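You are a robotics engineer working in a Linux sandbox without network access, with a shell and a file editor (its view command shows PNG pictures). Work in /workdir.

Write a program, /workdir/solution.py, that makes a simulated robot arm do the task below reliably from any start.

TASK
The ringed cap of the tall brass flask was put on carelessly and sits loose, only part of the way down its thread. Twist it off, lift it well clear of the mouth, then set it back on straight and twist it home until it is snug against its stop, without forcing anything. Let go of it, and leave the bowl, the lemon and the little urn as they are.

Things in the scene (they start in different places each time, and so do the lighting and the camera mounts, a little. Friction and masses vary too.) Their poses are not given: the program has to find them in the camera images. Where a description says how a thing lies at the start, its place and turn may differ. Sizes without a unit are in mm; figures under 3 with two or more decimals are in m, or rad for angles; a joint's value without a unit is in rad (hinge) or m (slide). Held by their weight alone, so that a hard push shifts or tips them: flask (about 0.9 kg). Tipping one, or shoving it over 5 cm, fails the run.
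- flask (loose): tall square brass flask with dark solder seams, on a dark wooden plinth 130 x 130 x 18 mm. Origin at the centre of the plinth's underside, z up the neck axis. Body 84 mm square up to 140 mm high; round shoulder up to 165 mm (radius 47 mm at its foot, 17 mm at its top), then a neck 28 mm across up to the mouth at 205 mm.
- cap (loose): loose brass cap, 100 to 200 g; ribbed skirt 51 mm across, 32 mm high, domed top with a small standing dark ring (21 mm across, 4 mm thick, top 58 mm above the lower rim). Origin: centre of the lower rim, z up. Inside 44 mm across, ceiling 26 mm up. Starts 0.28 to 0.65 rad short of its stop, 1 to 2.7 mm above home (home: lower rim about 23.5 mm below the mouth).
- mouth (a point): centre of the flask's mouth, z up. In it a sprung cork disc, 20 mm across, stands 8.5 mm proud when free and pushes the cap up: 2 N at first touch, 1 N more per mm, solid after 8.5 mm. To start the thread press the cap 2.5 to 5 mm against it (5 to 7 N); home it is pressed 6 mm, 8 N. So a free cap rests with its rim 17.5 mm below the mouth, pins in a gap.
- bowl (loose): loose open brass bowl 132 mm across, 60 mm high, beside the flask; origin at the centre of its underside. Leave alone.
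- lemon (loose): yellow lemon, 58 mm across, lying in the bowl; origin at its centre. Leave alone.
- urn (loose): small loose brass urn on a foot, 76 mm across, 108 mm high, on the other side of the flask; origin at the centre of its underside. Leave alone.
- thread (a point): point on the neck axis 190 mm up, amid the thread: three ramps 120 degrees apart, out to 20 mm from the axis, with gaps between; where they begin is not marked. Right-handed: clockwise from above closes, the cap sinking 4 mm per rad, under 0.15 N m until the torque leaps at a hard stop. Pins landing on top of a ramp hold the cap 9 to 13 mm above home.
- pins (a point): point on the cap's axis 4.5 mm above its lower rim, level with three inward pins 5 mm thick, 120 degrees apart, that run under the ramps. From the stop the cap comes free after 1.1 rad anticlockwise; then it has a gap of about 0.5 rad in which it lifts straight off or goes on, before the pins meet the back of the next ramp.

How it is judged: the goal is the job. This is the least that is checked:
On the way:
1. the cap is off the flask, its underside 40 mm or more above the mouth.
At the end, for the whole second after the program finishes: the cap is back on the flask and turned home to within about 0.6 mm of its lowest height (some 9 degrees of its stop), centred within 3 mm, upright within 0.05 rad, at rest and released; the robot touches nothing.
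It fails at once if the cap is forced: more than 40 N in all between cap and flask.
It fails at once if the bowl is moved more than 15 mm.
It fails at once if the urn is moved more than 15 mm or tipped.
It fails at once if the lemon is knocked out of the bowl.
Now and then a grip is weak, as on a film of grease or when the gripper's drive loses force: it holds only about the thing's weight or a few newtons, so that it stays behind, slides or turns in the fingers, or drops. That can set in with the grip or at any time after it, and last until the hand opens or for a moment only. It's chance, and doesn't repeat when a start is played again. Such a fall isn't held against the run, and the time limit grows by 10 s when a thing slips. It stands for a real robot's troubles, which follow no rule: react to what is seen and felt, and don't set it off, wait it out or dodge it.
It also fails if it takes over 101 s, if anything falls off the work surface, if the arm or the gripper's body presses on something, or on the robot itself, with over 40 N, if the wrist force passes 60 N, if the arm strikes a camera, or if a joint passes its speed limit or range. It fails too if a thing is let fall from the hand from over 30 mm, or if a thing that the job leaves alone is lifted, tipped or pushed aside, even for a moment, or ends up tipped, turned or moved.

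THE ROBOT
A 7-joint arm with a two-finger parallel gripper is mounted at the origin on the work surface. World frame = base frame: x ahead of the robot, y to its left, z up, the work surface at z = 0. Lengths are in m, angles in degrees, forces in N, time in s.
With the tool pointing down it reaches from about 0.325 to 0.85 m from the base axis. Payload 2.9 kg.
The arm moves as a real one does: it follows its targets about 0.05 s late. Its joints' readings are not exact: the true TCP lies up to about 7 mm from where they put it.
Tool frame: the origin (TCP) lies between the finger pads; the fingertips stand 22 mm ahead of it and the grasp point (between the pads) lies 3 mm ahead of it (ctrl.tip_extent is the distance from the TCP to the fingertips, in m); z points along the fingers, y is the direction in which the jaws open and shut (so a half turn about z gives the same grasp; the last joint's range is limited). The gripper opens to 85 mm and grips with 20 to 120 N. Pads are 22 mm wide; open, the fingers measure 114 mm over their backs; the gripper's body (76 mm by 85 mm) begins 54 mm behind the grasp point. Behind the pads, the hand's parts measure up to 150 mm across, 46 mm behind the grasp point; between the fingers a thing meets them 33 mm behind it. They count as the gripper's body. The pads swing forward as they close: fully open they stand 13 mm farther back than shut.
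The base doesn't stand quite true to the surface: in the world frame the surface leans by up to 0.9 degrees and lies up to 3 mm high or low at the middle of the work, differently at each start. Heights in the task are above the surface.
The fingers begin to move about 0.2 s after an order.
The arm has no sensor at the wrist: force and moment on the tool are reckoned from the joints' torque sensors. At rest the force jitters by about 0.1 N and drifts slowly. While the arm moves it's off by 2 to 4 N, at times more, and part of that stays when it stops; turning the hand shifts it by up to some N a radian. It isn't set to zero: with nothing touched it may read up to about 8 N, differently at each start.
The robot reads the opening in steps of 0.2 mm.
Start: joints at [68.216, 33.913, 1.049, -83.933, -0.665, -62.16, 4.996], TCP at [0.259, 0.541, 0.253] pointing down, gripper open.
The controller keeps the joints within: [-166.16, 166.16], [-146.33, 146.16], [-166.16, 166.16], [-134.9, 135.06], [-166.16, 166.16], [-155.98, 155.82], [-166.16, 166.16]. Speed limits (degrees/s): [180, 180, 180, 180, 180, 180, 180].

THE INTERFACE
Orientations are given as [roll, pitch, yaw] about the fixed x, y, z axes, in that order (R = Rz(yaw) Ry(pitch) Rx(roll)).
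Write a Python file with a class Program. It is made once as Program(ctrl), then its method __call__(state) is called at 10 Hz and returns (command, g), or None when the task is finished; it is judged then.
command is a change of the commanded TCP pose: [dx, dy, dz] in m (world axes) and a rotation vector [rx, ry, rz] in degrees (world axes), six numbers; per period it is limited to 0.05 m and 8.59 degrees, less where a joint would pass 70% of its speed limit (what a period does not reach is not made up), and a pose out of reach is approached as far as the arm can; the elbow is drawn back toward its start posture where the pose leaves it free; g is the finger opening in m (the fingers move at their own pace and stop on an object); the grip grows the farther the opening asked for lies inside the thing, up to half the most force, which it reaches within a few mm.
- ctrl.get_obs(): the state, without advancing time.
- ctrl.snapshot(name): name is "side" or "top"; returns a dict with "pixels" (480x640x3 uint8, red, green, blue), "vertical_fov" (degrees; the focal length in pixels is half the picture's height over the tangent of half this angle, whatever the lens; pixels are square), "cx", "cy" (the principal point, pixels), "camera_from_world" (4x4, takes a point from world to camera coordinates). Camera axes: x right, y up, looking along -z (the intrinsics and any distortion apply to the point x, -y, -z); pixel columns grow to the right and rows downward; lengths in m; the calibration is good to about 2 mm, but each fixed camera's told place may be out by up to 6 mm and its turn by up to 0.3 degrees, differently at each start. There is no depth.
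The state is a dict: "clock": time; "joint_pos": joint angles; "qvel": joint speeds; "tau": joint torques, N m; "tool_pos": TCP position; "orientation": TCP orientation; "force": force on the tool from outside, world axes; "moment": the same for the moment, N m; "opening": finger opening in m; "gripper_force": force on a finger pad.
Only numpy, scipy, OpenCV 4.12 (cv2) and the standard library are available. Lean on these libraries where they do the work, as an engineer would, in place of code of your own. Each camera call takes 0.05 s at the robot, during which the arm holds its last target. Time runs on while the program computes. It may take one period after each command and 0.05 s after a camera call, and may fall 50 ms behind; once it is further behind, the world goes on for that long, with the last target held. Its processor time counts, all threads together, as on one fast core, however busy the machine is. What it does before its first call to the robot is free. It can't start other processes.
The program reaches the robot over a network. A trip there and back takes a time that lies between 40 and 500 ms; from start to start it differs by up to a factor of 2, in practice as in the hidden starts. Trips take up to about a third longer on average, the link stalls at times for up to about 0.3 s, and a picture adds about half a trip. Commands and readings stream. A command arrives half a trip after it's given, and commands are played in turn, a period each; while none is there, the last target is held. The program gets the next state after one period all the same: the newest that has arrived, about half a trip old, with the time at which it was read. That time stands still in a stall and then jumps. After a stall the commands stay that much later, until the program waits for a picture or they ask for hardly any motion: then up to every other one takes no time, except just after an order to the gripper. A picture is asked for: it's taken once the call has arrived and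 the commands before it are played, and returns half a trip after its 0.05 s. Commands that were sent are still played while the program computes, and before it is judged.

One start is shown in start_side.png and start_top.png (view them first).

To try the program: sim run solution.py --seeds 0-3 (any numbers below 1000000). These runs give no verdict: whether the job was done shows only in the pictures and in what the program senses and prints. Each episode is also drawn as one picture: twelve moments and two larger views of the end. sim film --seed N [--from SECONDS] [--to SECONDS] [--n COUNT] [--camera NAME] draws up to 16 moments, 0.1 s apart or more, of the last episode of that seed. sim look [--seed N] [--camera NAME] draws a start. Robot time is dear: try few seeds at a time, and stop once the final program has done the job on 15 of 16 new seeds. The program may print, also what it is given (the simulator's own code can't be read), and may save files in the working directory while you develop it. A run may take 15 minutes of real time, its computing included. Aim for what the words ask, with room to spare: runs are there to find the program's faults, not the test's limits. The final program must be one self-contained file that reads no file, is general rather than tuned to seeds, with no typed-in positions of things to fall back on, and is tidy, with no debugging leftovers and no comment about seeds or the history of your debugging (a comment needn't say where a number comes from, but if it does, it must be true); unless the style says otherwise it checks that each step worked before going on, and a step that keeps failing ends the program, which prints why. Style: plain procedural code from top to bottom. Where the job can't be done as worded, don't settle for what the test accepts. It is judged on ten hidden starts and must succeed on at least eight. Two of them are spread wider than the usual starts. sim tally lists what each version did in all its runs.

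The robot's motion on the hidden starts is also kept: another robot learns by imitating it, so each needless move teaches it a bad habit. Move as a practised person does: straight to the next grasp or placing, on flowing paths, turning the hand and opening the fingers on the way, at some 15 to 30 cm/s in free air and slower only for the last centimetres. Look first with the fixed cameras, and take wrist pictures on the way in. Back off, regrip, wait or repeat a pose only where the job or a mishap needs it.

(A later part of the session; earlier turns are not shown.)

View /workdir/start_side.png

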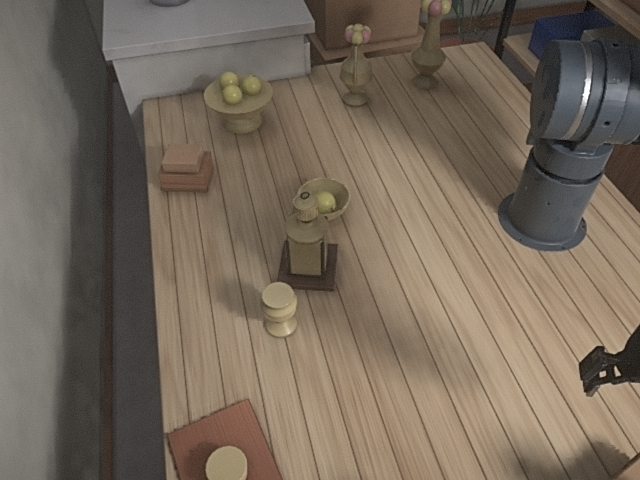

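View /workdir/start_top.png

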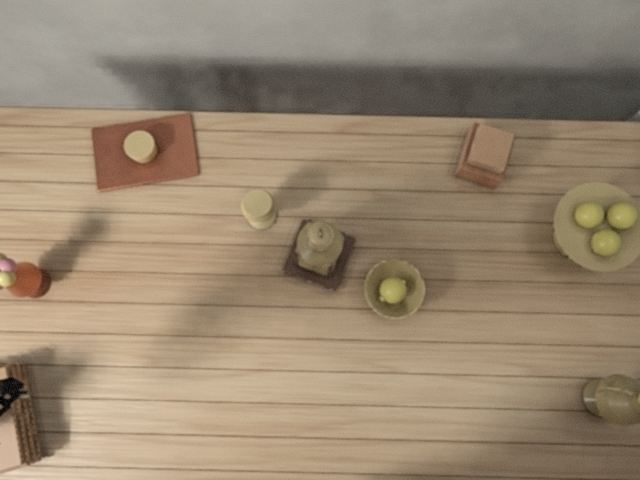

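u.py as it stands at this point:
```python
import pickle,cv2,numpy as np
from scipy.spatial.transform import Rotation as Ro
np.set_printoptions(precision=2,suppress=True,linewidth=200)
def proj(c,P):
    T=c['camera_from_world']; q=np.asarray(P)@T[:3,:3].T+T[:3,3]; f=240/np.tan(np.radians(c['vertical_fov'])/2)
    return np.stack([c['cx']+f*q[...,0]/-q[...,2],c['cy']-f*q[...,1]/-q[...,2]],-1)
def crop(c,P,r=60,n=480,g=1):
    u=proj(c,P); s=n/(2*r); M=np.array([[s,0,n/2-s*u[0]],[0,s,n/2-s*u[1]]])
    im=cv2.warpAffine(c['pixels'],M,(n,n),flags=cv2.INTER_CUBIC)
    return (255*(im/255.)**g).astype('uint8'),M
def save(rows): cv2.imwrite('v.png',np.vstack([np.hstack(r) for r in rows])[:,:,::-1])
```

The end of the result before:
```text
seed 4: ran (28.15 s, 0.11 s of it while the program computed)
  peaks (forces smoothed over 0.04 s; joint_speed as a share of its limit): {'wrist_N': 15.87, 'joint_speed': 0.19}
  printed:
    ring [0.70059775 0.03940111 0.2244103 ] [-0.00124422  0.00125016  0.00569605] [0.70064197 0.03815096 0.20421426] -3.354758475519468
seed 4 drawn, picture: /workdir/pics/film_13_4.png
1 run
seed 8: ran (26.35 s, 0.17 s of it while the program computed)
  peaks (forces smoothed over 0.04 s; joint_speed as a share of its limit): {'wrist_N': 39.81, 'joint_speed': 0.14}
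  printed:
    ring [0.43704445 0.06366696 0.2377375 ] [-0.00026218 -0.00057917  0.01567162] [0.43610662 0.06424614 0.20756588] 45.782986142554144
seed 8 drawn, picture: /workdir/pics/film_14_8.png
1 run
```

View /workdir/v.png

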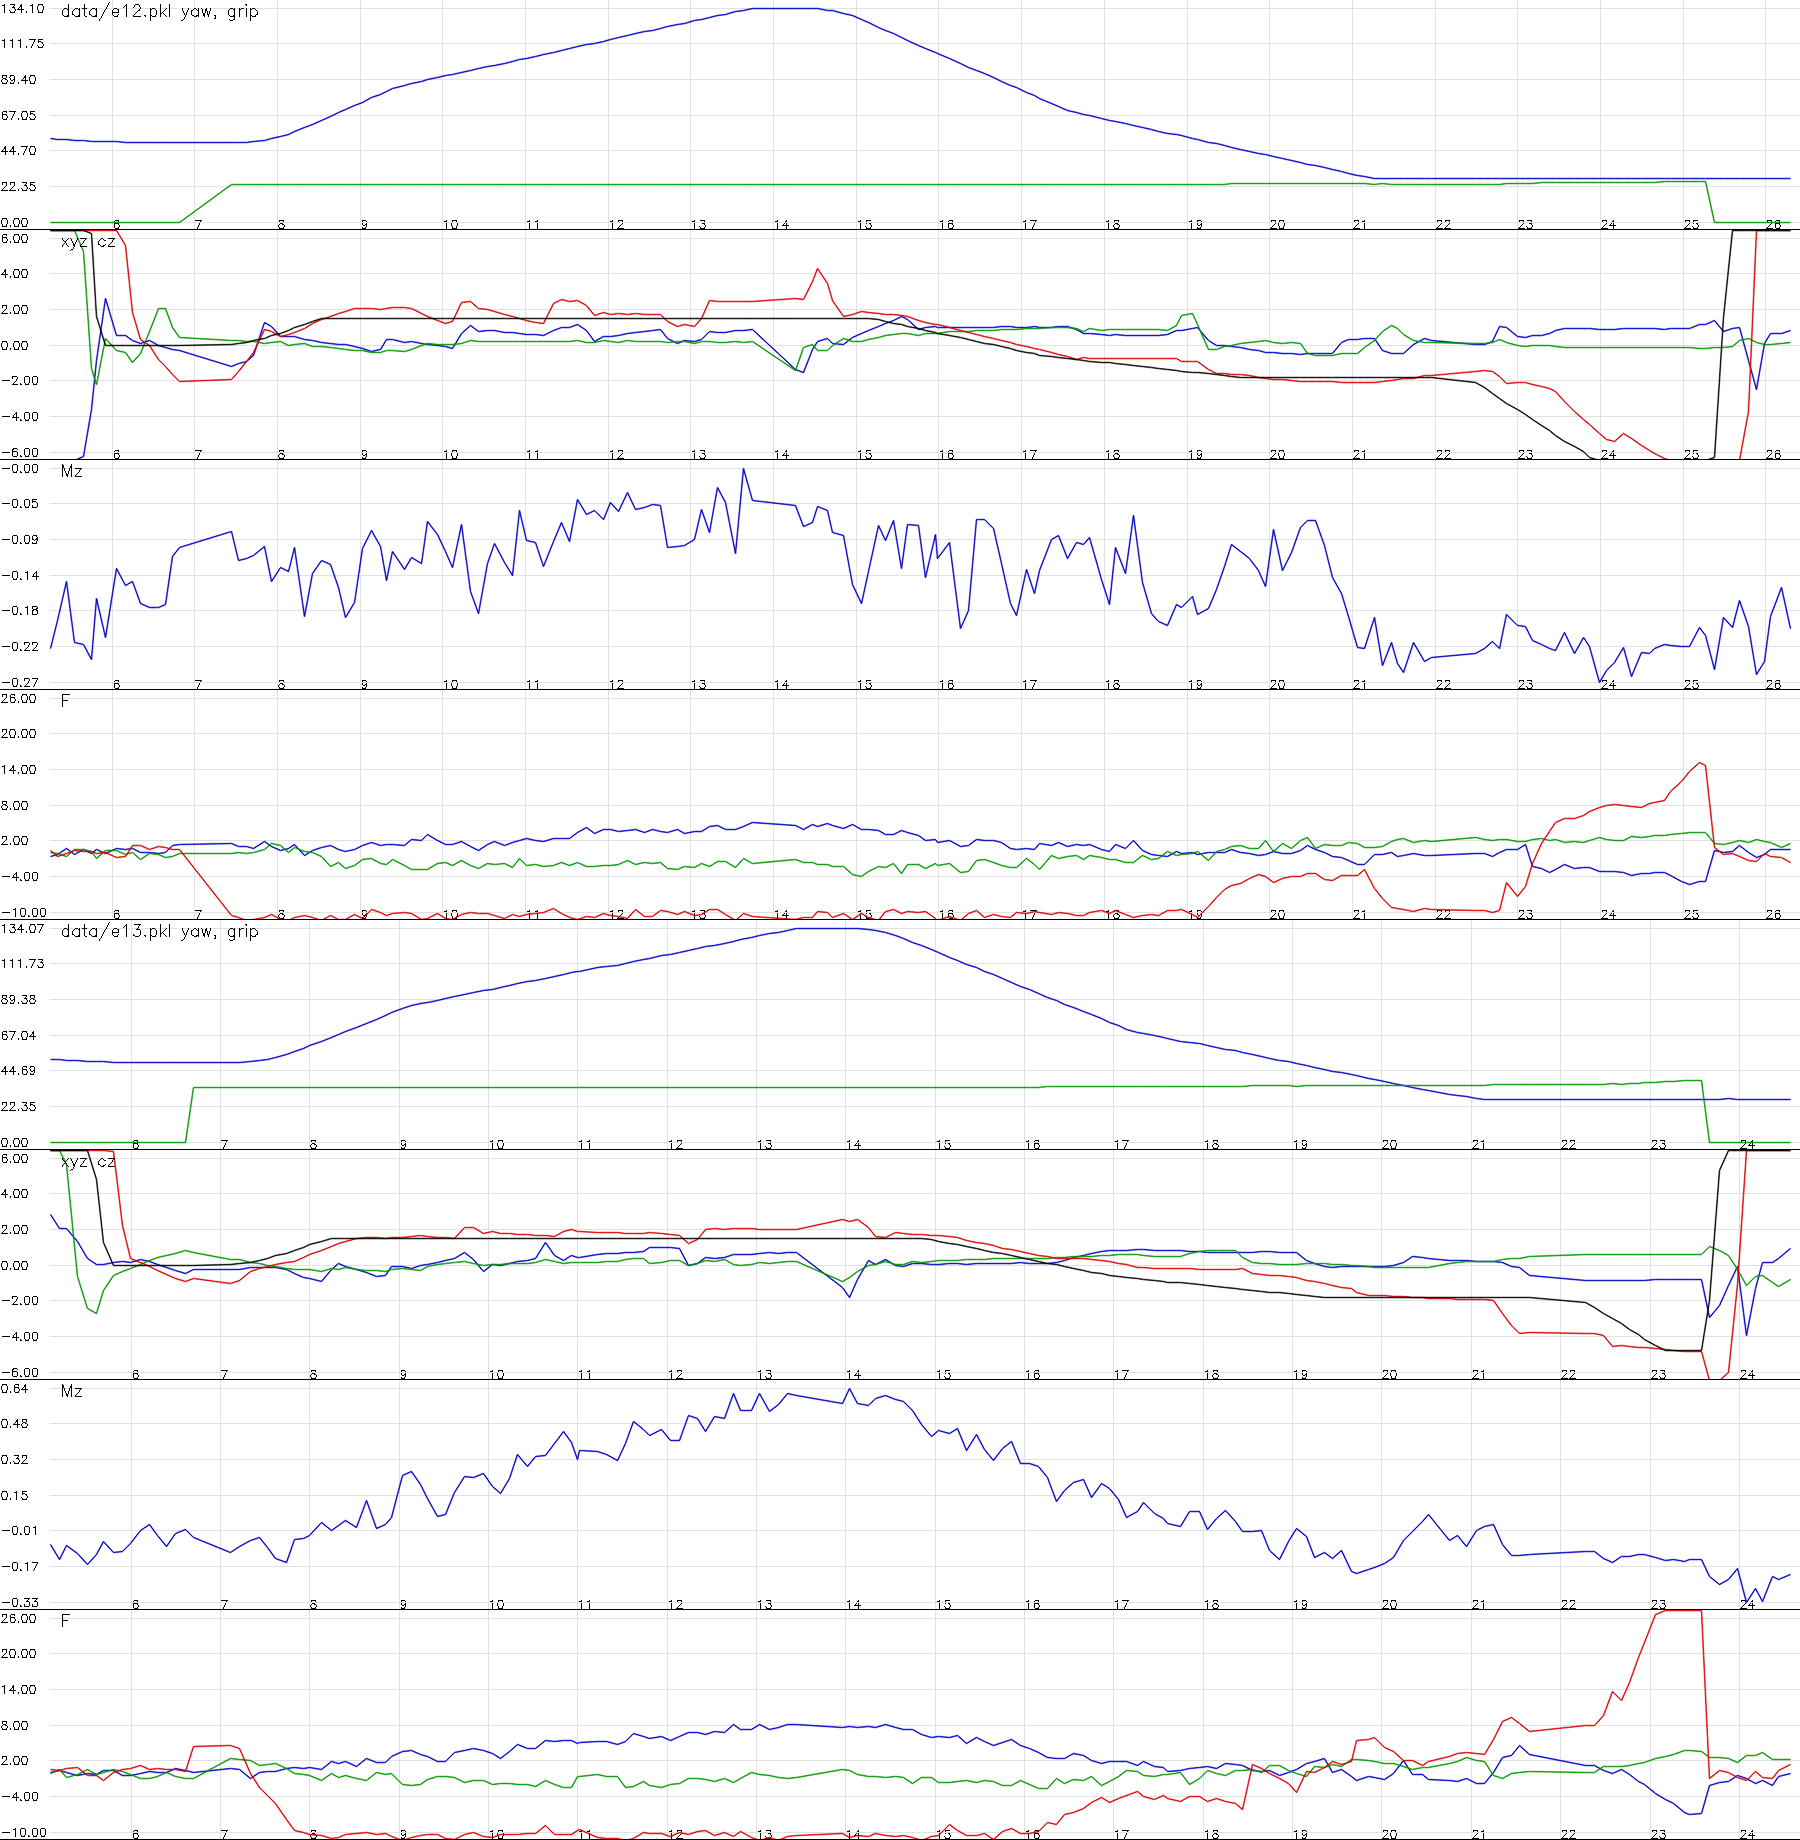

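```bash
cd /workdir; cat > solution.py <<'E'
"""Twist the cap off the brass flask, lift it clear, put it back and twist it home.

The cap is located by its dark ring and the flask by its dark plinth. The hand is
located in the same two cameras, so that camera and arm errors cancel. While it
turns, the cap is kept pressed on the cork: that takes the pins off the ramps and
keeps the light flask on the table. Side pictures check each stage, and after a
slip the cap is let go, looked at and taken again.

Units are m, rad and N. "turn" is the cap's angle on the flask, anticlockwise from
where it was found; "rise" is its height above where it was found.
"""
from types import SimpleNamespace

import cv2
import numpy as np
from scipy.optimize import least_squares, minimize
from scipy.spatial.transform import Rotation

UP = np.array([0.0, 0.0, 1.0])
PERIOD = 0.1

# The robot.
START_TCP = np.array([0.259, 0.541, 0.253])
START_YAW = np.radians(64.45)
BASE_TURN = np.radians(0.4)   # true arm against its readings, measured with the cameras
OPEN, GRIP = 0.085, 0.0493    # finger openings; GRIP squeezes the skirt with about 40 N

# The flask and its cap.
PLINTH_HALF, PLINTH_HEIGHT = 0.065, 0.018
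RING_HEIGHT = 0.231           # ring centre above the table at the start
RING_RADIUS = 0.0075          # of its centre line, as it shows in the pictures
RING_ABOVE_TCP = 0.0155       # the pads then cover the upper half of the skirt
CAP_WEIGHT = 1.5
PITCH = 0.004                 # m per rad
STOP_NEAR, STOP_FAR = -0.28, -0.65    # the stop lies between these turns
TURN_OPEN = 1.05              # frees the pins from any start, with 0.23 rad to spare
TURN_GAP = 0.93               # after that, this is clear of both ends of the gap
RISE_SEATED = 0.006           # a cap any higher has its pins on top of the ramps
RISE_CLEAR = 0.077            # rim 55 mm above the mouth

# Handling.
PRESS_DEPTH = 0.0008          # how far the pins are held below the ramps
LOAD_LOW, LOAD_HIGH = 3.5, 15.0       # band for the flask's push on the held cap
LEAP = 0.12                   # N m above the torque's trend that marks the stop
MAX_GRIPS = 5


class Failure(Exception):
    """The job can't go on."""


class Slip(Exception):
    """The cap didn't do what the hand did and has to be taken again."""


# ---------------------------------------------------------------- camera geometry

def project(shot, points):
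    view = shot["camera_from_world"]
    q = np.asarray(points) @ view[:3, :3].T + view[:3, 3]
    focal = shot["pixels"].shape[0] / 2 / np.tan(np.radians(shot["vertical_fov"]) / 2)
    return np.stack([shot["cx"] - focal * q[..., 0] / q[..., 2],
                     shot["cy"] + focal * q[..., 1] / q[..., 2]], -1)


def toward_camera(shot, point):
    """Level unit vector from the point toward the camera."""
    level = (np.linalg.inv(shot["camera_from_world"])[:3, 3] - point) * [1, 1, 0]
    return level / np.linalg.norm(level)


def shift_to_pixels(shots, pixels, point, directions):
    """The shift of the point, within the given directions, that puts it on the pixels."""
    def miss(amounts):
        moved = point + amounts @ directions
        return np.concatenate([project(s, moved) - p for s, p in zip(shots, pixels)])
    return least_squares(miss, np.zeros(len(directions)), method="lm").x @ directions


def cut(image, corner, size):
    centre = corner + (size - 1) / 2
    return cv2.getRectSubPix(image, (size, size), (float(centre[0]), float(centre[1])))


def sample(image, pixels):
    flat = pixels.reshape(-1, pixels.shape[-2], 2).astype(np.float32)
    values = cv2.remap(image, flat, None, cv2.INTER_LINEAR, borderMode=cv2.BORDER_REPLICATE)
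    return values.reshape(pixels.shape[:-1])


def grow(mask, size):
    return cv2.dilate(mask, np.ones((size, size), np.uint8))


def wrap(angle, period):
    return (angle + period / 2) % period - period / 2


# ---------------------------------------------------------------- flask and cap in the pictures

def plinth_candidates(shots, count=3):
    """Likely plinth poses (x, y, yaw): dark square frames in a plan of the table."""
    cell, half = 0.004, 22
    xs, ys = np.arange(0.2, 0.96, cell), np.arange(-0.52, 0.52, cell)
    grid = np.stack(np.broadcast_arrays(xs[:, None], ys, PLINTH_HEIGHT), -1)
    plan = sum(sample(shot["log"], project(shot, grid)) for shot in shots)
    a, b = np.mgrid[-half:half + 1, -half:half + 1] * cell
    yaws = np.radians(np.arange(0, 90, 7.5))
    scores = []
    for yaw in yaws:
        c, s = np.cos(yaw), np.sin(yaw)
        square = np.maximum(abs(a * c + b * s), abs(b * c - a * s))
        frame = np.clip(np.maximum(square - PLINTH_HALF, 0.042 - square) / cell + 0.5, 0, 1)
        scores.append(cv2.matchTemplate(plan, frame.astype(np.float32), cv2.TM_CCOEFF_NORMED))
    scores = np.array(scores)
    for _ in range(count):
        k, i, j = np.unravel_index(scores.argmax(), scores.shape)
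        yield np.array([xs[i + half], ys[j + half], yaws[k]])
        scores[:, max(i - 12, 0):i + 12, max(j - 12, 0):j + 12] = -1


def fit_plinth(shot, guess):
    """Plinth pose (x, y, yaw) near the guess, from its outline in the side picture."""
    facing = toward_camera(shot, np.r_[guess[:2], 0])
    across = np.cross(UP, facing)
    side = np.repeat(np.arange(4) * np.pi / 2, 24)
    along = np.tile(np.linspace(-0.06, 0.06, 24), 4)[:, None]

    def outline(poses):
        angle = poses[..., 2:] + side
        normal = np.stack([np.cos(angle), np.sin(angle), 0 * angle], -1)
        return PLINTH_HALF * normal + along * np.cross(UP, normal), normal

    def contrast(poses, seen_as):
        edge, normal = outline(seen_as)
        near = normal @ facing > 0
        visible = (edge @ facing > 0.02) | (abs(edge @ across) > 0.06)
        edge, normal = outline(poses)
        edge = edge + poses[..., None, :] * [1, 1, 0] + PLINTH_HEIGHT * ~near[..., None] * UP
        outside, inside = (sample(shot["log"], project(shot, edge + d * normal))
                           for d in (0.002, -0.002))
        return (np.tanh(outside - inside) * visible).sum(-1) / visible.sum(-1)

    steps = np.mgrid[-3:4, -3:4, -10:10].reshape(3, -1).T
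    poses = guess + steps * [0.004, 0.004, np.pi / 40]
    start = poses[contrast(poses, poses).argmax()]
    scale = np.array([0.002, 0.002, 0.03])
    fit = minimize(lambda x: -contrast(start + x * scale, start), np.zeros(3), method="Nelder-Mead",
                   options=dict(initial_simplex=np.eye(4, 3), xatol=0.03, fatol=1e-3))
    if -fit.fun < 0.2:
        raise Failure("the flask's plinth can't be seen where it stood")
    return start + fit.x * scale


def find_ring(shots, guess, reach):
    """The cap's ring within `reach` pixels of the guess: match, yaw, and its pixel per picture."""
    size, margin = 17, 6
    angles = np.linspace(0, 2 * np.pi, 32, endpoint=False)[:, None]
    index = np.arange(size)
    corners = [np.round(project(shot, guess)) - size // 2 for shot in shots]

    def drawn(k, yaw, shift=0.0):
        loop = np.cos(angles) * [np.cos(yaw), np.sin(yaw), 0] + np.sin(angles) * UP
        u, v = (project(shots[k], guess + RING_RADIUS * loop) - corners[k] + shift).T
        squared = (index[None, :, None] - u) ** 2 + (index[:, None, None] - v) ** 2
        return np.exp(-squared.min(2) / 2.4)

    thin_dark = []
    for shot, corner in zip(shots, corners):
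        patch = cut(shot["grey"], corner - reach - margin, size + 2 * (reach + margin))
        patch = cv2.GaussianBlur(patch, (0, 0), 0.5)
        kernel = cv2.getStructuringElement(cv2.MORPH_ELLIPSE, (9, 9))
        filled = np.maximum(cv2.morphologyEx(patch, cv2.MORPH_CLOSE, kernel), 1)
        thin_dark.append(((filled - patch) / (filled + 30))[margin:-margin, margin:-margin])

    trials = []
    for yaw in np.radians(np.arange(0, 180, 10)):
        peaks = [cv2.minMaxLoc(cv2.matchTemplate(dark, drawn(k, yaw).astype(np.float32),
                                                 cv2.TM_CCOEFF_NORMED))
                 for k, dark in enumerate(thin_dark)]
        trials.append((sum(p[1] for p in peaks), yaw, [p[3] for p in peaks]))
    _, yaw, spots = max(trials)

    def unit(patch):
        patch = patch.ravel() - patch.mean()
        return patch / (np.linalg.norm(patch) + 1e-9)

    def mismatch(x):
        return np.concatenate([
            unit(drawn(k, x[0], x[1 + 2 * k:3 + 2 * k])) - unit(thin_dark[k][v:v + size, u:u + size])
            for k, (u, v) in enumerate(spots)])

    fit = least_squares(mismatch, np.r_[yaw, np.zeros(2 * len(shots))], max_nfev=8)
    pixels = [project(shot, guess) + spots[k] - reach + fit.x[1 + 2 * k:3 + 2 * k]
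              for k, shot in enumerate(shots)]
    return 1 - fit.cost / len(shots), fit.x[0], pixels


def find_flask(shots):
    """What the first pictures (top, side) show: the plinth's pose and the ring's."""
    for plinth in plinth_candidates(shots):
        guess = np.r_[plinth[:2], RING_HEIGHT]
        match, ring_yaw, pixels = find_ring(shots, guess, 10)
        if match > 0.65:
            ring = guess + shift_to_pixels(shots, pixels, guess, np.eye(3))
            side_ring = ring + shift_to_pixels(shots[1:], pixels[1:], ring, np.eye(3)[:2])
            plinth = fit_plinth(shots[1], plinth)
            return SimpleNamespace(first_plinth=plinth, plinth=plinth, ring=ring,
                                   side_ring=side_ring, ring_yaw=ring_yaw, turn=0.0, rise=0.0)
    raise Failure("no flask with a ringed cap is in the pictures")


def flask_shift(flask):
    return (flask.plinth - flask.first_plinth) * [1, 1, 0]


def look_at_cap(arm, flask, rise, reach):
    """Take a side picture and update the flask's pose and the cap's turn.

    Returns the ring's offset from where `rise` would put it on the flask's axis, once
    read as a level offset and once as an upright one; None if the ring isn't there.
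    """
    shot = picture(arm, "side")
    plinth = fit_plinth(shot, flask.plinth)
    flask.turn -= plinth[2] - flask.plinth[2]
    flask.plinth = plinth
    expected = flask.side_ring + flask_shift(flask) + rise * UP
    match, ring_yaw, pixels = find_ring([shot], expected, reach)
    if match < 0.55:
        return None
    seen_turn = ring_yaw - flask.ring_yaw - (plinth[2] - flask.first_plinth[2])
    slipped = wrap(seen_turn - flask.turn, np.pi)
    if abs(slipped) > 0.09:
        flask.turn += slipped
    across = np.cross(UP, toward_camera(shot, expected))
    return [shift_to_pixels([shot], pixels, expected, directions)
            for directions in (np.eye(3)[:2], np.array([across, UP]))]


# ---------------------------------------------------------------- the hand in the pictures

def bar(y0, z0, y1, z1, thickness, width):
    ends = np.array([[y0, z0], [y1, z1]], float)
    dy, dz = (ends[1] - ends[0]) / np.linalg.norm(ends[1] - ends[0]) * thickness / 2
    return np.array([[x, y - s * dz, z + s * dy] for x in (-width / 2, width / 2)
                     for y, z in ends for s in (-1, 1)]) / 1000


def drum(radius, z0, z1):
    return np.array([[radius * np.cos(a), radius * np.sin(a), z] for z in (z0, z1)
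                     for a in np.linspace(0, 2 * np.pi, 24, endpoint=False)]) / 1000


# The open hand as convex solids in the tool frame, in mm, fitted to pictures of it.
FINGER = [bar(47.8, 9, 51.6, -35.5, 10.1, 20.6), bar(44.7, -21.7, 69.8, -41.8, 11, 12.6),
          bar(49.8, -34.2, 10.3, -68.8, 7.4, 30.5), bar(69, -33.4, 61.7, -89.6, 10.7, 24.3),
          bar(62, -77.8, 27.5, -86.2, 13.9, 7)]
HAND = (FINGER + [link * [1, -1, 1] for link in FINGER]
        + [bar(0, -47.8, 0, -93.6, 76.1, 19), drum(29, -89, -100), drum(37, -103, -151)])
WRIST = [drum(37, -135, -400)]


def silhouette(shot, solids, corner, size):
    fine = 6
    state = shot["state"]
    turn = Rotation.from_euler("xyz", state["orientation"], degrees=True)
    canvas = np.zeros((size * fine, size * fine), np.uint8)
    for solid in solids:
        pixels = (project(shot, turn.apply(solid) + state["tool_pos"]) - corner + 0.5) * fine - 0.5
        cv2.fillConvexPoly(canvas, cv2.convexHull(np.round(pixels * 16).astype(np.int32)), 255, shift=4)
    cover = cv2.resize(canvas, (size, size), interpolation=cv2.INTER_AREA).astype(np.float32) / 255
    return cv2.GaussianBlur(cover, (0, 0), 0.7)


def hand_shift(shot, empty):
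    """Pixels by which the open hand lies off its reported pose; `empty` is the view without it."""
    size, reach = 140, 13
    corner = np.round(project(shot, shot["state"]["tool_pos"] + 0.05 * UP)) - size // 2
    image, behind = cut(shot["grey"], corner, size), cut(empty["grey"], corner, size) + 1
    model = silhouette(shot, HAND, corner, size)
    clear = grow(silhouette(shot, WRIST, corner, size), 5) < 0.01
    behind *= np.median((image / behind)[clear & (grow(model, 31) > 0.5) & (grow(model, 13) < 0.1)])
    dark = np.percentile(image[clear & (grow(model, 7) > 0.5)], 15)
    cover = np.clip((behind - image) / np.maximum(behind - dark, 20), 0, 1)
    trust = np.clip((behind - dark - 20) / 40, 0.01, 1)
    zone = clear & (grow(model, 7) > 0.5)

    def slide(picture_term, model_term):
        return cv2.matchTemplate(np.pad(picture_term, reach).astype(np.float32),
                                 model_term.astype(np.float32), cv2.TM_CCORR)

    def vertex(a, b, c):
        return 0.5 * (a - c) / (a - 2 * b + c)

    cost = (slide(trust * cover ** 2, zone) - 2 * slide(trust * cover, zone * model)
            + slide(trust, zone * model ** 2)) / slide(trust, zone)
    v, u = np.unravel_index(cost.argmin(), cost.shape)
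    if cost[v, u] > 0.15 or min(u, v) == 0 or max(u, v) == 2 * reach:
        raise Failure("the hand can't be made out in the pictures")
    return np.array([u + vertex(*cost[v, u - 1:u + 2]), v + vertex(*cost[v - 1:v + 2, u])]) - reach


# ---------------------------------------------------------------- moving and sensing

def picture(arm, name):
    shot = dict(arm.ctrl.snapshot(name))
    arm.state = shot["state"] = arm.ctrl.get_obs()
    shot["grey"] = shot["pixels"][..., :2].mean(2, dtype=np.float32)
    shot["log"] = cv2.GaussianBlur(np.log(shot["grey"] + 8), (0, 0), 0.8)
    return shot


def step(arm, move=(0.0, 0.0, 0.0), turn=0.0):
    """Command one period of motion and take in the next state."""
    arm.target = arm.target + move
    arm.yaw += turn
    state = yield np.r_[move, 0.0, 0.0, np.degrees(turn)], arm.opening
    arm.fresh = state["clock"] > arm.state["clock"] + 0.01
    arm.state = state


def wait_for(arm, condition, seconds):
    for _ in range(round(seconds / PERIOD)):
        if condition():
            break
        yield from step(arm)
    return condition()


def ease(fraction):
    fraction = np.clip(fraction, 0, 1)
    return fraction ** 2 * (3 - 2 * fraction)


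def travel(arm, path, yaw, seconds, turn_share=1.0, watch=None):
    """Follow a polyline smoothly, turning to `yaw` within the first share of the time."""
    path = np.vstack([arm.target, path])
    distance = np.r_[0, np.cumsum(np.linalg.norm(np.diff(path, axis=0), axis=1) + 1e-9)]
    first_yaw = arm.yaw
    for time in np.linspace(0, 1, round(seconds / PERIOD) + 1)[1:]:
        point = [np.interp(ease(time) * distance[-1], distance, axis) for axis in path.T]
        heading = first_yaw + (yaw - first_yaw) * ease(time / turn_share)
        yield from step(arm, point - arm.target, heading - arm.yaw)
        if watch and watch():
            return False
    return True


def hand_yaw(arm):
    return arm.yaw + wrap(np.radians(arm.state["orientation"][2]) - arm.yaw, 2 * np.pi)


def holding(arm):
    return arm.state["gripper_force"] > 1.0 and 0.046 < arm.state["opening"] < 0.056


def load(arm):
    """Upward push of the flask on the held cap. The sensor's zero moves with the hand's yaw."""
    yaws, zeros = zip(*sorted(arm.zeros))
    return arm.state["force"][2] - np.interp(hand_yaw(arm), yaws, zeros)


def cap_rise(arm):
    """The held cap's rise by the arm's readings."""
    return arm.state["tool_pos"][2] - arm.start_level


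def press_trim(arm):
    """This period's change of height that keeps the held cap lightly pressed on the cork."""
    if not holding(arm):
        raise Slip("the cap has left the fingers")
    trim = 0.0
    if arm.fresh and load(arm) < LOAD_LOW:
        trim = -0.0002
    elif arm.fresh and load(arm) > LOAD_HIGH:
        trim = 0.0004
    arm.trimmed += trim
    if arm.trimmed < -0.0045:
        raise Slip("the fingers slide down the cap")
    return trim


def torque_leapt(yaws, torques):
    """Whether the last few twisting torques stand above the trend of those before them."""
    if len(yaws) < 10:
        return False
    yaws, torques = np.array(yaws) - yaws[-1], np.array(torques)
    old = (np.arange(len(yaws)) < len(yaws) - 6) & (abs(yaws) < 0.8)
    spread = yaws[old] - yaws[old].mean()
    slope = spread @ torques[old] / (spread @ spread + 0.02)
    excess = torques[-4:] - torques[old].mean() - slope * (yaws[-4:] - yaws[old].mean())
    return excess.mean() > LEAP and excess.min() > LEAP / 2


# ---------------------------------------------------------------- the stages of the job

def sight_hand(arm, flask, first_shots):
    """Stop on the way in, where both cameras see the fingers; return the TCP for the grasp."""
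    x, y, z = flask.ring
    station = np.array([np.clip(x - 0.05, 0.45, 0.54), np.clip(y + 0.14, 0.19, 0.34), z + 0.06])
    seconds = 0.6 + np.linalg.norm(station - arm.target) / 0.28
    yield from travel(arm, station, np.radians(48), seconds)
    yield from step(arm)
    shots = [picture(arm, "top"), picture(arm, "side")]
    middle = arm.state["tool_pos"] + 0.05 * UP
    pixels = [project(shot, middle) + hand_shift(shot, empty) for shot, empty in zip(shots, first_shots)]
    error = shift_to_pixels(shots, pixels, middle, np.eye(3))
    error += BASE_TURN * np.cross(UP, flask.ring - middle)
    return flask.ring - error - RING_ABOVE_TCP * UP


def take_hold(arm, grasp, yaw, rise):
    """Swing in over the cap, come down around it and grip."""
    above = grasp + 0.045 * UP
    bend = np.r_[grasp[:2], max(arm.target[2], above[2])]
    t = np.linspace(0, 1, 20)[:, None]
    path = np.vstack([(1 - t) ** 2 * arm.target + 2 * t * (1 - t) * bend + t ** 2 * above, grasp])
    seconds = max(1.0 + np.linalg.norm(grasp - arm.target) / 0.2, abs(yaw - arm.yaw) / 0.6)
    yield from travel(arm, path, yaw, seconds, turn_share=0.6)
    yield from wait_for(arm, lambda: np.linalg.norm(arm.state["tool_pos"] - grasp) < 0.003, 1.0)

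    arm.opening = GRIP
    unloaded = []
    for _ in range(20):
        if arm.state["opening"] > 0.065:
            unloaded.append(arm.state["force"][2])
        yield from step(arm)
        if holding(arm):
            break
    else:
        raise Slip("the fingers didn't close on the cap")
    arm.zeros = [(arm.yaw, np.median(unloaded) - CAP_WEIGHT)]
    arm.start_level = arm.state["tool_pos"][2] - rise


def press(arm, turn):
    """Push the held cap down on the cork, off the ramps."""
    level = arm.start_level - PRESS_DEPTH + PITCH * min(turn, 0.0)
    while arm.target[2] > level + 1e-6:
        yield from step(arm, UP * max(level - arm.target[2], -0.0008))
    arm.trimmed = 0.0
    while load(arm) < LOAD_LOW:
        yield from step(arm, UP * press_trim(arm))


def unscrew(arm, flask):
    """Twist the cap anticlockwise until its pins are in the gap."""
    yield from press(arm, flask.turn)
    angle = TURN_OPEN - flask.turn
    for share in np.diff(ease(np.linspace(0, 1, 7 + round(abs(angle) / 0.05)))):
        yield from step(arm, UP * press_trim(arm), angle * share)
        flask.turn += angle * share
    look_at_cap(arm, flask, arm.target[2] - arm.start_level, 4)
    if flask.turn < TURN_GAP - 0.04:
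        raise Slip("the cap didn't turn with the fingers")


def lift_clear(arm, flask, gap_turn):
    """Raise the cap well above the mouth, facing the gap; return the TCP that centres it there."""
    low, weightless = arm.target, min(load(arm) - 9.0, 0.0)
    top = np.r_[low[:2], arm.start_level + RISE_CLEAR]
    yaw = arm.yaw + gap_turn - flask.turn
    flask.turn = gap_turn
    if not (yield from travel(arm, top, yaw, 1.3, turn_share=0.6,
                              watch=lambda: load(arm) < weightless - 6.0)):
        yield from travel(arm, low, arm.yaw, 0.6 + (arm.target[2] - low[2]) / 0.03)
        flask.turn = min(gap_turn, TURN_GAP) - 0.3
        raise Slip("the pins are still under the ramps")
    yield from step(arm)
    offsets = look_at_cap(arm, flask, RISE_CLEAR, 7)
    if not holding(arm):
        raise Slip("the cap didn't come up with the fingers")
    arm.zeros = arm.zeros[:1] + [(arm.yaw, arm.state["force"][2])]
    centred = arm.state["tool_pos"] * [1, 1, 0]
    if offsets is None:
        return arm.target * [1, 1, 0]
    level, upright = offsets
    sag = upright[2] - (cap_rise(arm) - RISE_CLEAR)
    if abs(sag) > 0.004:
        arm.start_level -= sag
        return centred - upright * [1, 1, 0]
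    facing = (level - upright * [1, 1, 0]) / upright[2]
    return centred - upright * [1, 1, 0] - facing * sag


def set_on(arm, flask, centred, gap_turn):
    """Lower the cap over the neck onto the cork, by feel. Returns the rise at which it jams, if so."""
    yaw = arm.yaw + gap_turn - flask.turn
    flask.turn = gap_turn
    yield from travel(arm, centred + (arm.start_level + 0.026) * UP, yaw, 0.9)
    while (rise := arm.target[2] - arm.start_level) > 0.0:
        if not holding(arm):
            raise Slip("the cap dropped from the fingers")
        cork = max(0.0, 8.0 - 1000 * cap_rise(arm)) if cap_rise(arm) < RISE_SEATED else 0.0
        if load(arm) > cork + 4.5:
            jam = cap_rise(arm)
            yield from step(arm, 0.006 * UP)
            return jam
        speed = np.interp(rise, [0.004, 0.006, 0.013, 0.020, 0.026], [0.006, 0.004, 0.004, 0.008, 0.014])
        yield from step(arm, -UP * speed * PERIOD * arm.fresh)
    return None


def lift_and_set_on(arm, flask):
    gap_turn = TURN_GAP
    centred = yield from lift_clear(arm, flask, gap_turn)
    flask.been_off = flask.been_off or cap_rise(arm) > RISE_CLEAR - 0.012
    for _ in range(4):
        jam = yield from set_on(arm, flask, centred, gap_turn)
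        if jam is None:
            return
        level = arm.start_level
        centred = yield from lift_clear(arm, flask, gap_turn)
        if arm.start_level == level:
            # A high jam is on a ramp's leading end, a low one on the tail of the next ramp.
            gap_turn += 0.15 if jam > 0.0093 else -0.15
    raise Failure("the cap keeps jamming on its way onto the neck")


def screw_home(arm, flask):
    """Twist clockwise until the torque leaps, or past the farthest the stop can be.

    Returns whether the cap stayed pressed off the ramps, so that only the stop can
    have turned the flask.
    """
    yield from press(arm, flask.turn)
    last_turn = min(STOP_FAR - 0.1, flask.turn - 0.15)
    yaws, torques, dragging, rate = [], [], 0, 0.0
    while flask.turn > last_turn:
        rate = min(rate + 0.1, 0.13 + 0.32 * max(flask.turn - STOP_NEAR, 0.0))
        turn = -rate * PERIOD
        sink = PITCH * turn if flask.turn < 0.0 else 0.0
        yield from step(arm, UP * (sink + press_trim(arm)), turn)
        flask.turn += turn
        if arm.fresh:
            yaws.append(hand_yaw(arm))
            torques.append(arm.state["moment"][2])
            dragging += load(arm) < 1.5 and flask.turn < 0.0
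            if flask.turn < STOP_NEAR - 0.03 and torque_leapt(yaws, torques):
                break
    return dragging < 4


def let_go(arm, height):
    """Open the fingers and rise to `height`, out of the side camera's way."""
    arm.opening = OPEN
    yield from step(arm, 0.0006 * UP)
    if not (yield from wait_for(arm, lambda: arm.state["opening"] > 0.054
                                or arm.state["gripper_force"] < 1.0, 2.0)):
        raise Failure("the fingers don't open")
    yield from travel(arm, np.r_[arm.target[:2], height], arm.yaw, 1.0)


def job(arm):
    arm.state = yield
    first_shots = [picture(arm, "top"), picture(arm, "side")]
    flask = find_flask(first_shots)
    flask.been_off = False
    first_grasp = yield from sight_hand(arm, flask, first_shots)

    # With this yaw at turn 0, the side camera sees the ring between the fingers in the gap.
    facing = toward_camera(first_shots[1], flask.ring)
    first_yaw = np.arctan2(facing[1], facing[0]) - np.radians(42)

    for _ in range(MAX_GRIPS):
        pressed = False
        try:
            grasp = first_grasp + flask_shift(flask) + flask.rise * UP
            yield from take_hold(arm, grasp, first_yaw + flask.turn, flask.rise)
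            perched = flask.rise > RISE_SEATED
            if perched or not flask.been_off:
                if not perched and flask.turn < TURN_GAP - 0.04:
                    yield from unscrew(arm, flask)
                yield from lift_and_set_on(arm, flask)
            pressed = yield from screw_home(arm, flask)
        except Slip as slip:
            print(f"Taking the cap again: {slip}.")

        flask_yaw = flask.plinth[2]
        yield from let_go(arm, first_grasp[2] + 0.11)
        offsets = look_at_cap(arm, flask, 0.005, 9)
        if offsets is None:
            raise Failure("the cap is no longer on the flask")
        flask.rise = 0.005 + offsets[1][2]

        # Against its stop the cap takes the light flask round with it a little.
        met_stop = pressed and flask.plinth[2] < flask_yaw - 0.02
        if flask.been_off and met_stop and flask.turn < STOP_NEAR + 0.09 and flask.rise < 0.003:
            print("The cap is home.")
            return
    raise Failure(f"the cap isn't home after {MAX_GRIPS} grips")


class Program:
    def __init__(self, ctrl):
        arm = SimpleNamespace(ctrl=ctrl, target=START_TCP, yaw=START_YAW, opening=OPEN)
        self.steps = job(arm)
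        next(self.steps)

    def __call__(self, state):
        try:
            return self.steps.send(state)
        except StopIteration:
            return None
        except Failure as failure:
            print(f"Stopped: {failure}.")
            return None
E
cat > tv.py <<'E'
from u import *
import solution as S,glob,time
def prep(c,st=None):
    c=dict(c);c['state']=c.get('st') or st;c['grey']=c['pixels'][...,:2].mean(2,dtype=np.float32);c['log']=cv2.GaussianBlur(np.log(c['grey']+8),(0,0),.8);return c
for f in sorted(glob.glob('data/[qrs]*')):
    s,l=pickle.load(open(f,'rb'));F=[prep(s[0][c]) for c in('top','side')]
    t=time.process_time();fl=S.find_flask(F);t=time.process_time()-t
    print(f,fl.plinth*[1e3,1e3,57.3],fl.ring*1e3,round(fl.ring_yaw*57.3,1),round(t,3),[S.hand_shift(prep(s[1][c],s[1].get('st')),e) for c,e in zip(('top','side'),F)])
    for d in s[1:]:
        c=prep(d['side'])
        try: pl=(S.fit_plinth(c,fl.plinth)-fl.plinth)*[1e3,1e3,57.3]
        except S.Failure: pl='fail'
        m,y,px=S.find_ring([c],fl.side_ring,7);print('     ',pl,round(m,2),round(S.wrap(y-fl.ring_yaw,np.pi)*57.3,1),px[0]-proj(c,fl.side_ring))
for f in sorted(glob.glob('data/e*')):
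    s,l=pickle.load(open(f,'rb'));F=[prep(s['0'+c]) for c in('top','side')];fl=S.find_flask(F);print(f)
    for k in '2345':
        c=prep(s[k+'side']);t=time.process_time();pl=(S.fit_plinth(c,fl.plinth)-fl.plinth)
        z=(c['st']['tool_pos']-s['info']['G'])[2] if c['st']['opening']<.06 else 0;g=fl.side_ring+pl*[1,1,0]+[0,0,z]
        m,y,px=S.find_ring([c],g,7);print('     ',k,round(c['st']['orientation'][2]),pl*[1e3,1e3,57.3],round(m,2),round(S.wrap(y-fl.ring_yaw,np.pi)*57.3,1),px[0]-proj(c,g),round(time.process_time()-t,3))
E
python3 tv.py
```

```text
data/q1.pkl [487.72  85.36  31.44] [489.19  92.74 235.35] 59.3 0.155 [array([-7.23,  1.56]), array([ 1.32, -3.14])]
      [ 0.01 -0.02 -0.05] 0.61 13.3 [7.29 5.86]
      [ 0.07 -0.16 -0.14] 0.83 1.3 [0.02 0.  ]
      [0. 0. 0.] 0.83 1.0 [0.   0.02]
      [ 0.09 -0.08  0.03] 0.84 2.6 [ 0.04 -0.01]
data/r2.pkl [524.49  59.42  61.93] [521.06  51.07 220.03] 170.2 0.138 [array([-3.47, -3.79]), array([-2.19,  1.35])]
      [-0.21  0.04  0.03] 0.93 -6.5 [0.07 0.04]
      [-0.3   0.03 -0.08] 0.92 -5.4 [-0.04  0.01]
      [-0.06  0.03  0.01] 0.93 -6.0 [-0.12 -0.01]
      [-0.22  0.01 -0.15] 0.92 -6.1 [-0.09  0.02]
data/r3.pkl [ 603.71 -101.91    4.31] [ 601.14 -106.27  226.94] 27.9 0.117 [array([-1.4 , -0.79]), array([ 2.14, -2.99])]
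      [-0.2  -0.09 -0.02] 0.9 -0.1 [-0.01 -0.  ]
      [-0.06 -0.06  0.02] 0.56 -27.6 [0.67 0.21]
      [-0.08 -0.07 -0.06] 0.86 -0.7 [-0.    0.02]
      [ 0.   -0.05 -0.07] 0.89 -0.5 [-0.01  0.03]
data/s4.pkl [701.27  41.83  61.44] [700.59  39.55 224.33] 174.1 0.082 [array([-2.31,  1.57]), array([ 1.  , -2.28])]
      [-0.   -0.01 -0.  ] 0.78 -2.7 [-0.02 -0.01]
      [ 0.05 -0.26  0.13] 0.79 -3.7 [-0.01 -0.05]
data/s5.pkl [521.81 150.3   75.42] [521.22 148.35 228.62] 2.7 0.088 [array([-2.66,  0.1 ]), array([ 1.9 , -2.79])]
      [0. 0. 0.] 0.71 -2.6 [0.04 0.  ]
      [0. 0. 0.] 0.8 -4.0 [0.1  0.04]
data/s6.pkl [ 453.91 -107.42   81.15] [ 455.59 -109.3   228.98] 13.7 0.095 [array([-2.54,  1.19]), array([ 2.64, -1.27])]
      fail 0.8 -0.0 [-0.27  0.04]
      [0. 0. 0.] 0.73 34.2 [ 1.82 -2.41]
data/s7.pkl [475.08 103.74  70.42] [470.98 100.5  229.  ] 14.1 0.095 [array([-1.91,  0.61]), array([ 0.79, -2.68])]
      [-0.17  0.02 -0.25] 0.31 -5.3 [-8.49  7.22]
      [-0.05 -0.03 -0.16] 0.85 -1.0 [-0.08  0.02]
data/s8.pkl [430.69  57.74  19.27] [437.07  63.75 237.78] 45.9 0.088 [array([-1.22, -0.83]), array([ 2.33, -6.18])]
      [ 0.03 -0.01 -0.09] 0.57 -16.9 [-4.5   0.66]
      [0.09 0.37 0.08] 0.81 -3.4 [-0.15  0.16]
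data/s9.pkl [600.52  67.46  19.59] [604.93  62.65 223.55] 58.9 0.091 [array([-4.06, -4.3 ]), array([1.13, 1.14])]
      [0.11 0.17 0.02] 0.93 2.6 [0.01 0.02]
      [0. 0. 0.] 0.93 2.2 [0.04 0.03]
data/e11.pkl
      2 35 [-0.06 -0.11 -0.02] 0.8 3.3 [-0.21  0.47] 0.075
      3 35 [0. 0. 0.] 0.55 22.8 [-1.19  1.66] 0.076
      4 62 [ 1.94 -1.3  -2.9 ] 0.92 21.9 [1.35 0.46] 0.077
      5 -4 [ 2.82  0.79 -5.49] 0.63 -19.5 [ 7.02 -6.  ] 0.077
data/e12.pkl
      2 50 [ 0.33 -0.31 -0.01] 0.67 -3.9 [-0.05 -0.82] 0.076
Traceback (most recent call last):
  File "/workdir/tv.py", line 17, in <module>
    c=prep(s[k+'side']);t=time.process_time();pl=(S.fit_plinth(c,fl.plinth)-fl.plinth)
                                                  ~~~~~~~~~~~~^^^^^^^^^^^^^
  File "/workdir/solution.py", line 151, in fit_plinth
    raise Failure("the flask's plinth can't be seen where it stood")
solution.Failure: the flask's plinth can't be seen where it stood
```

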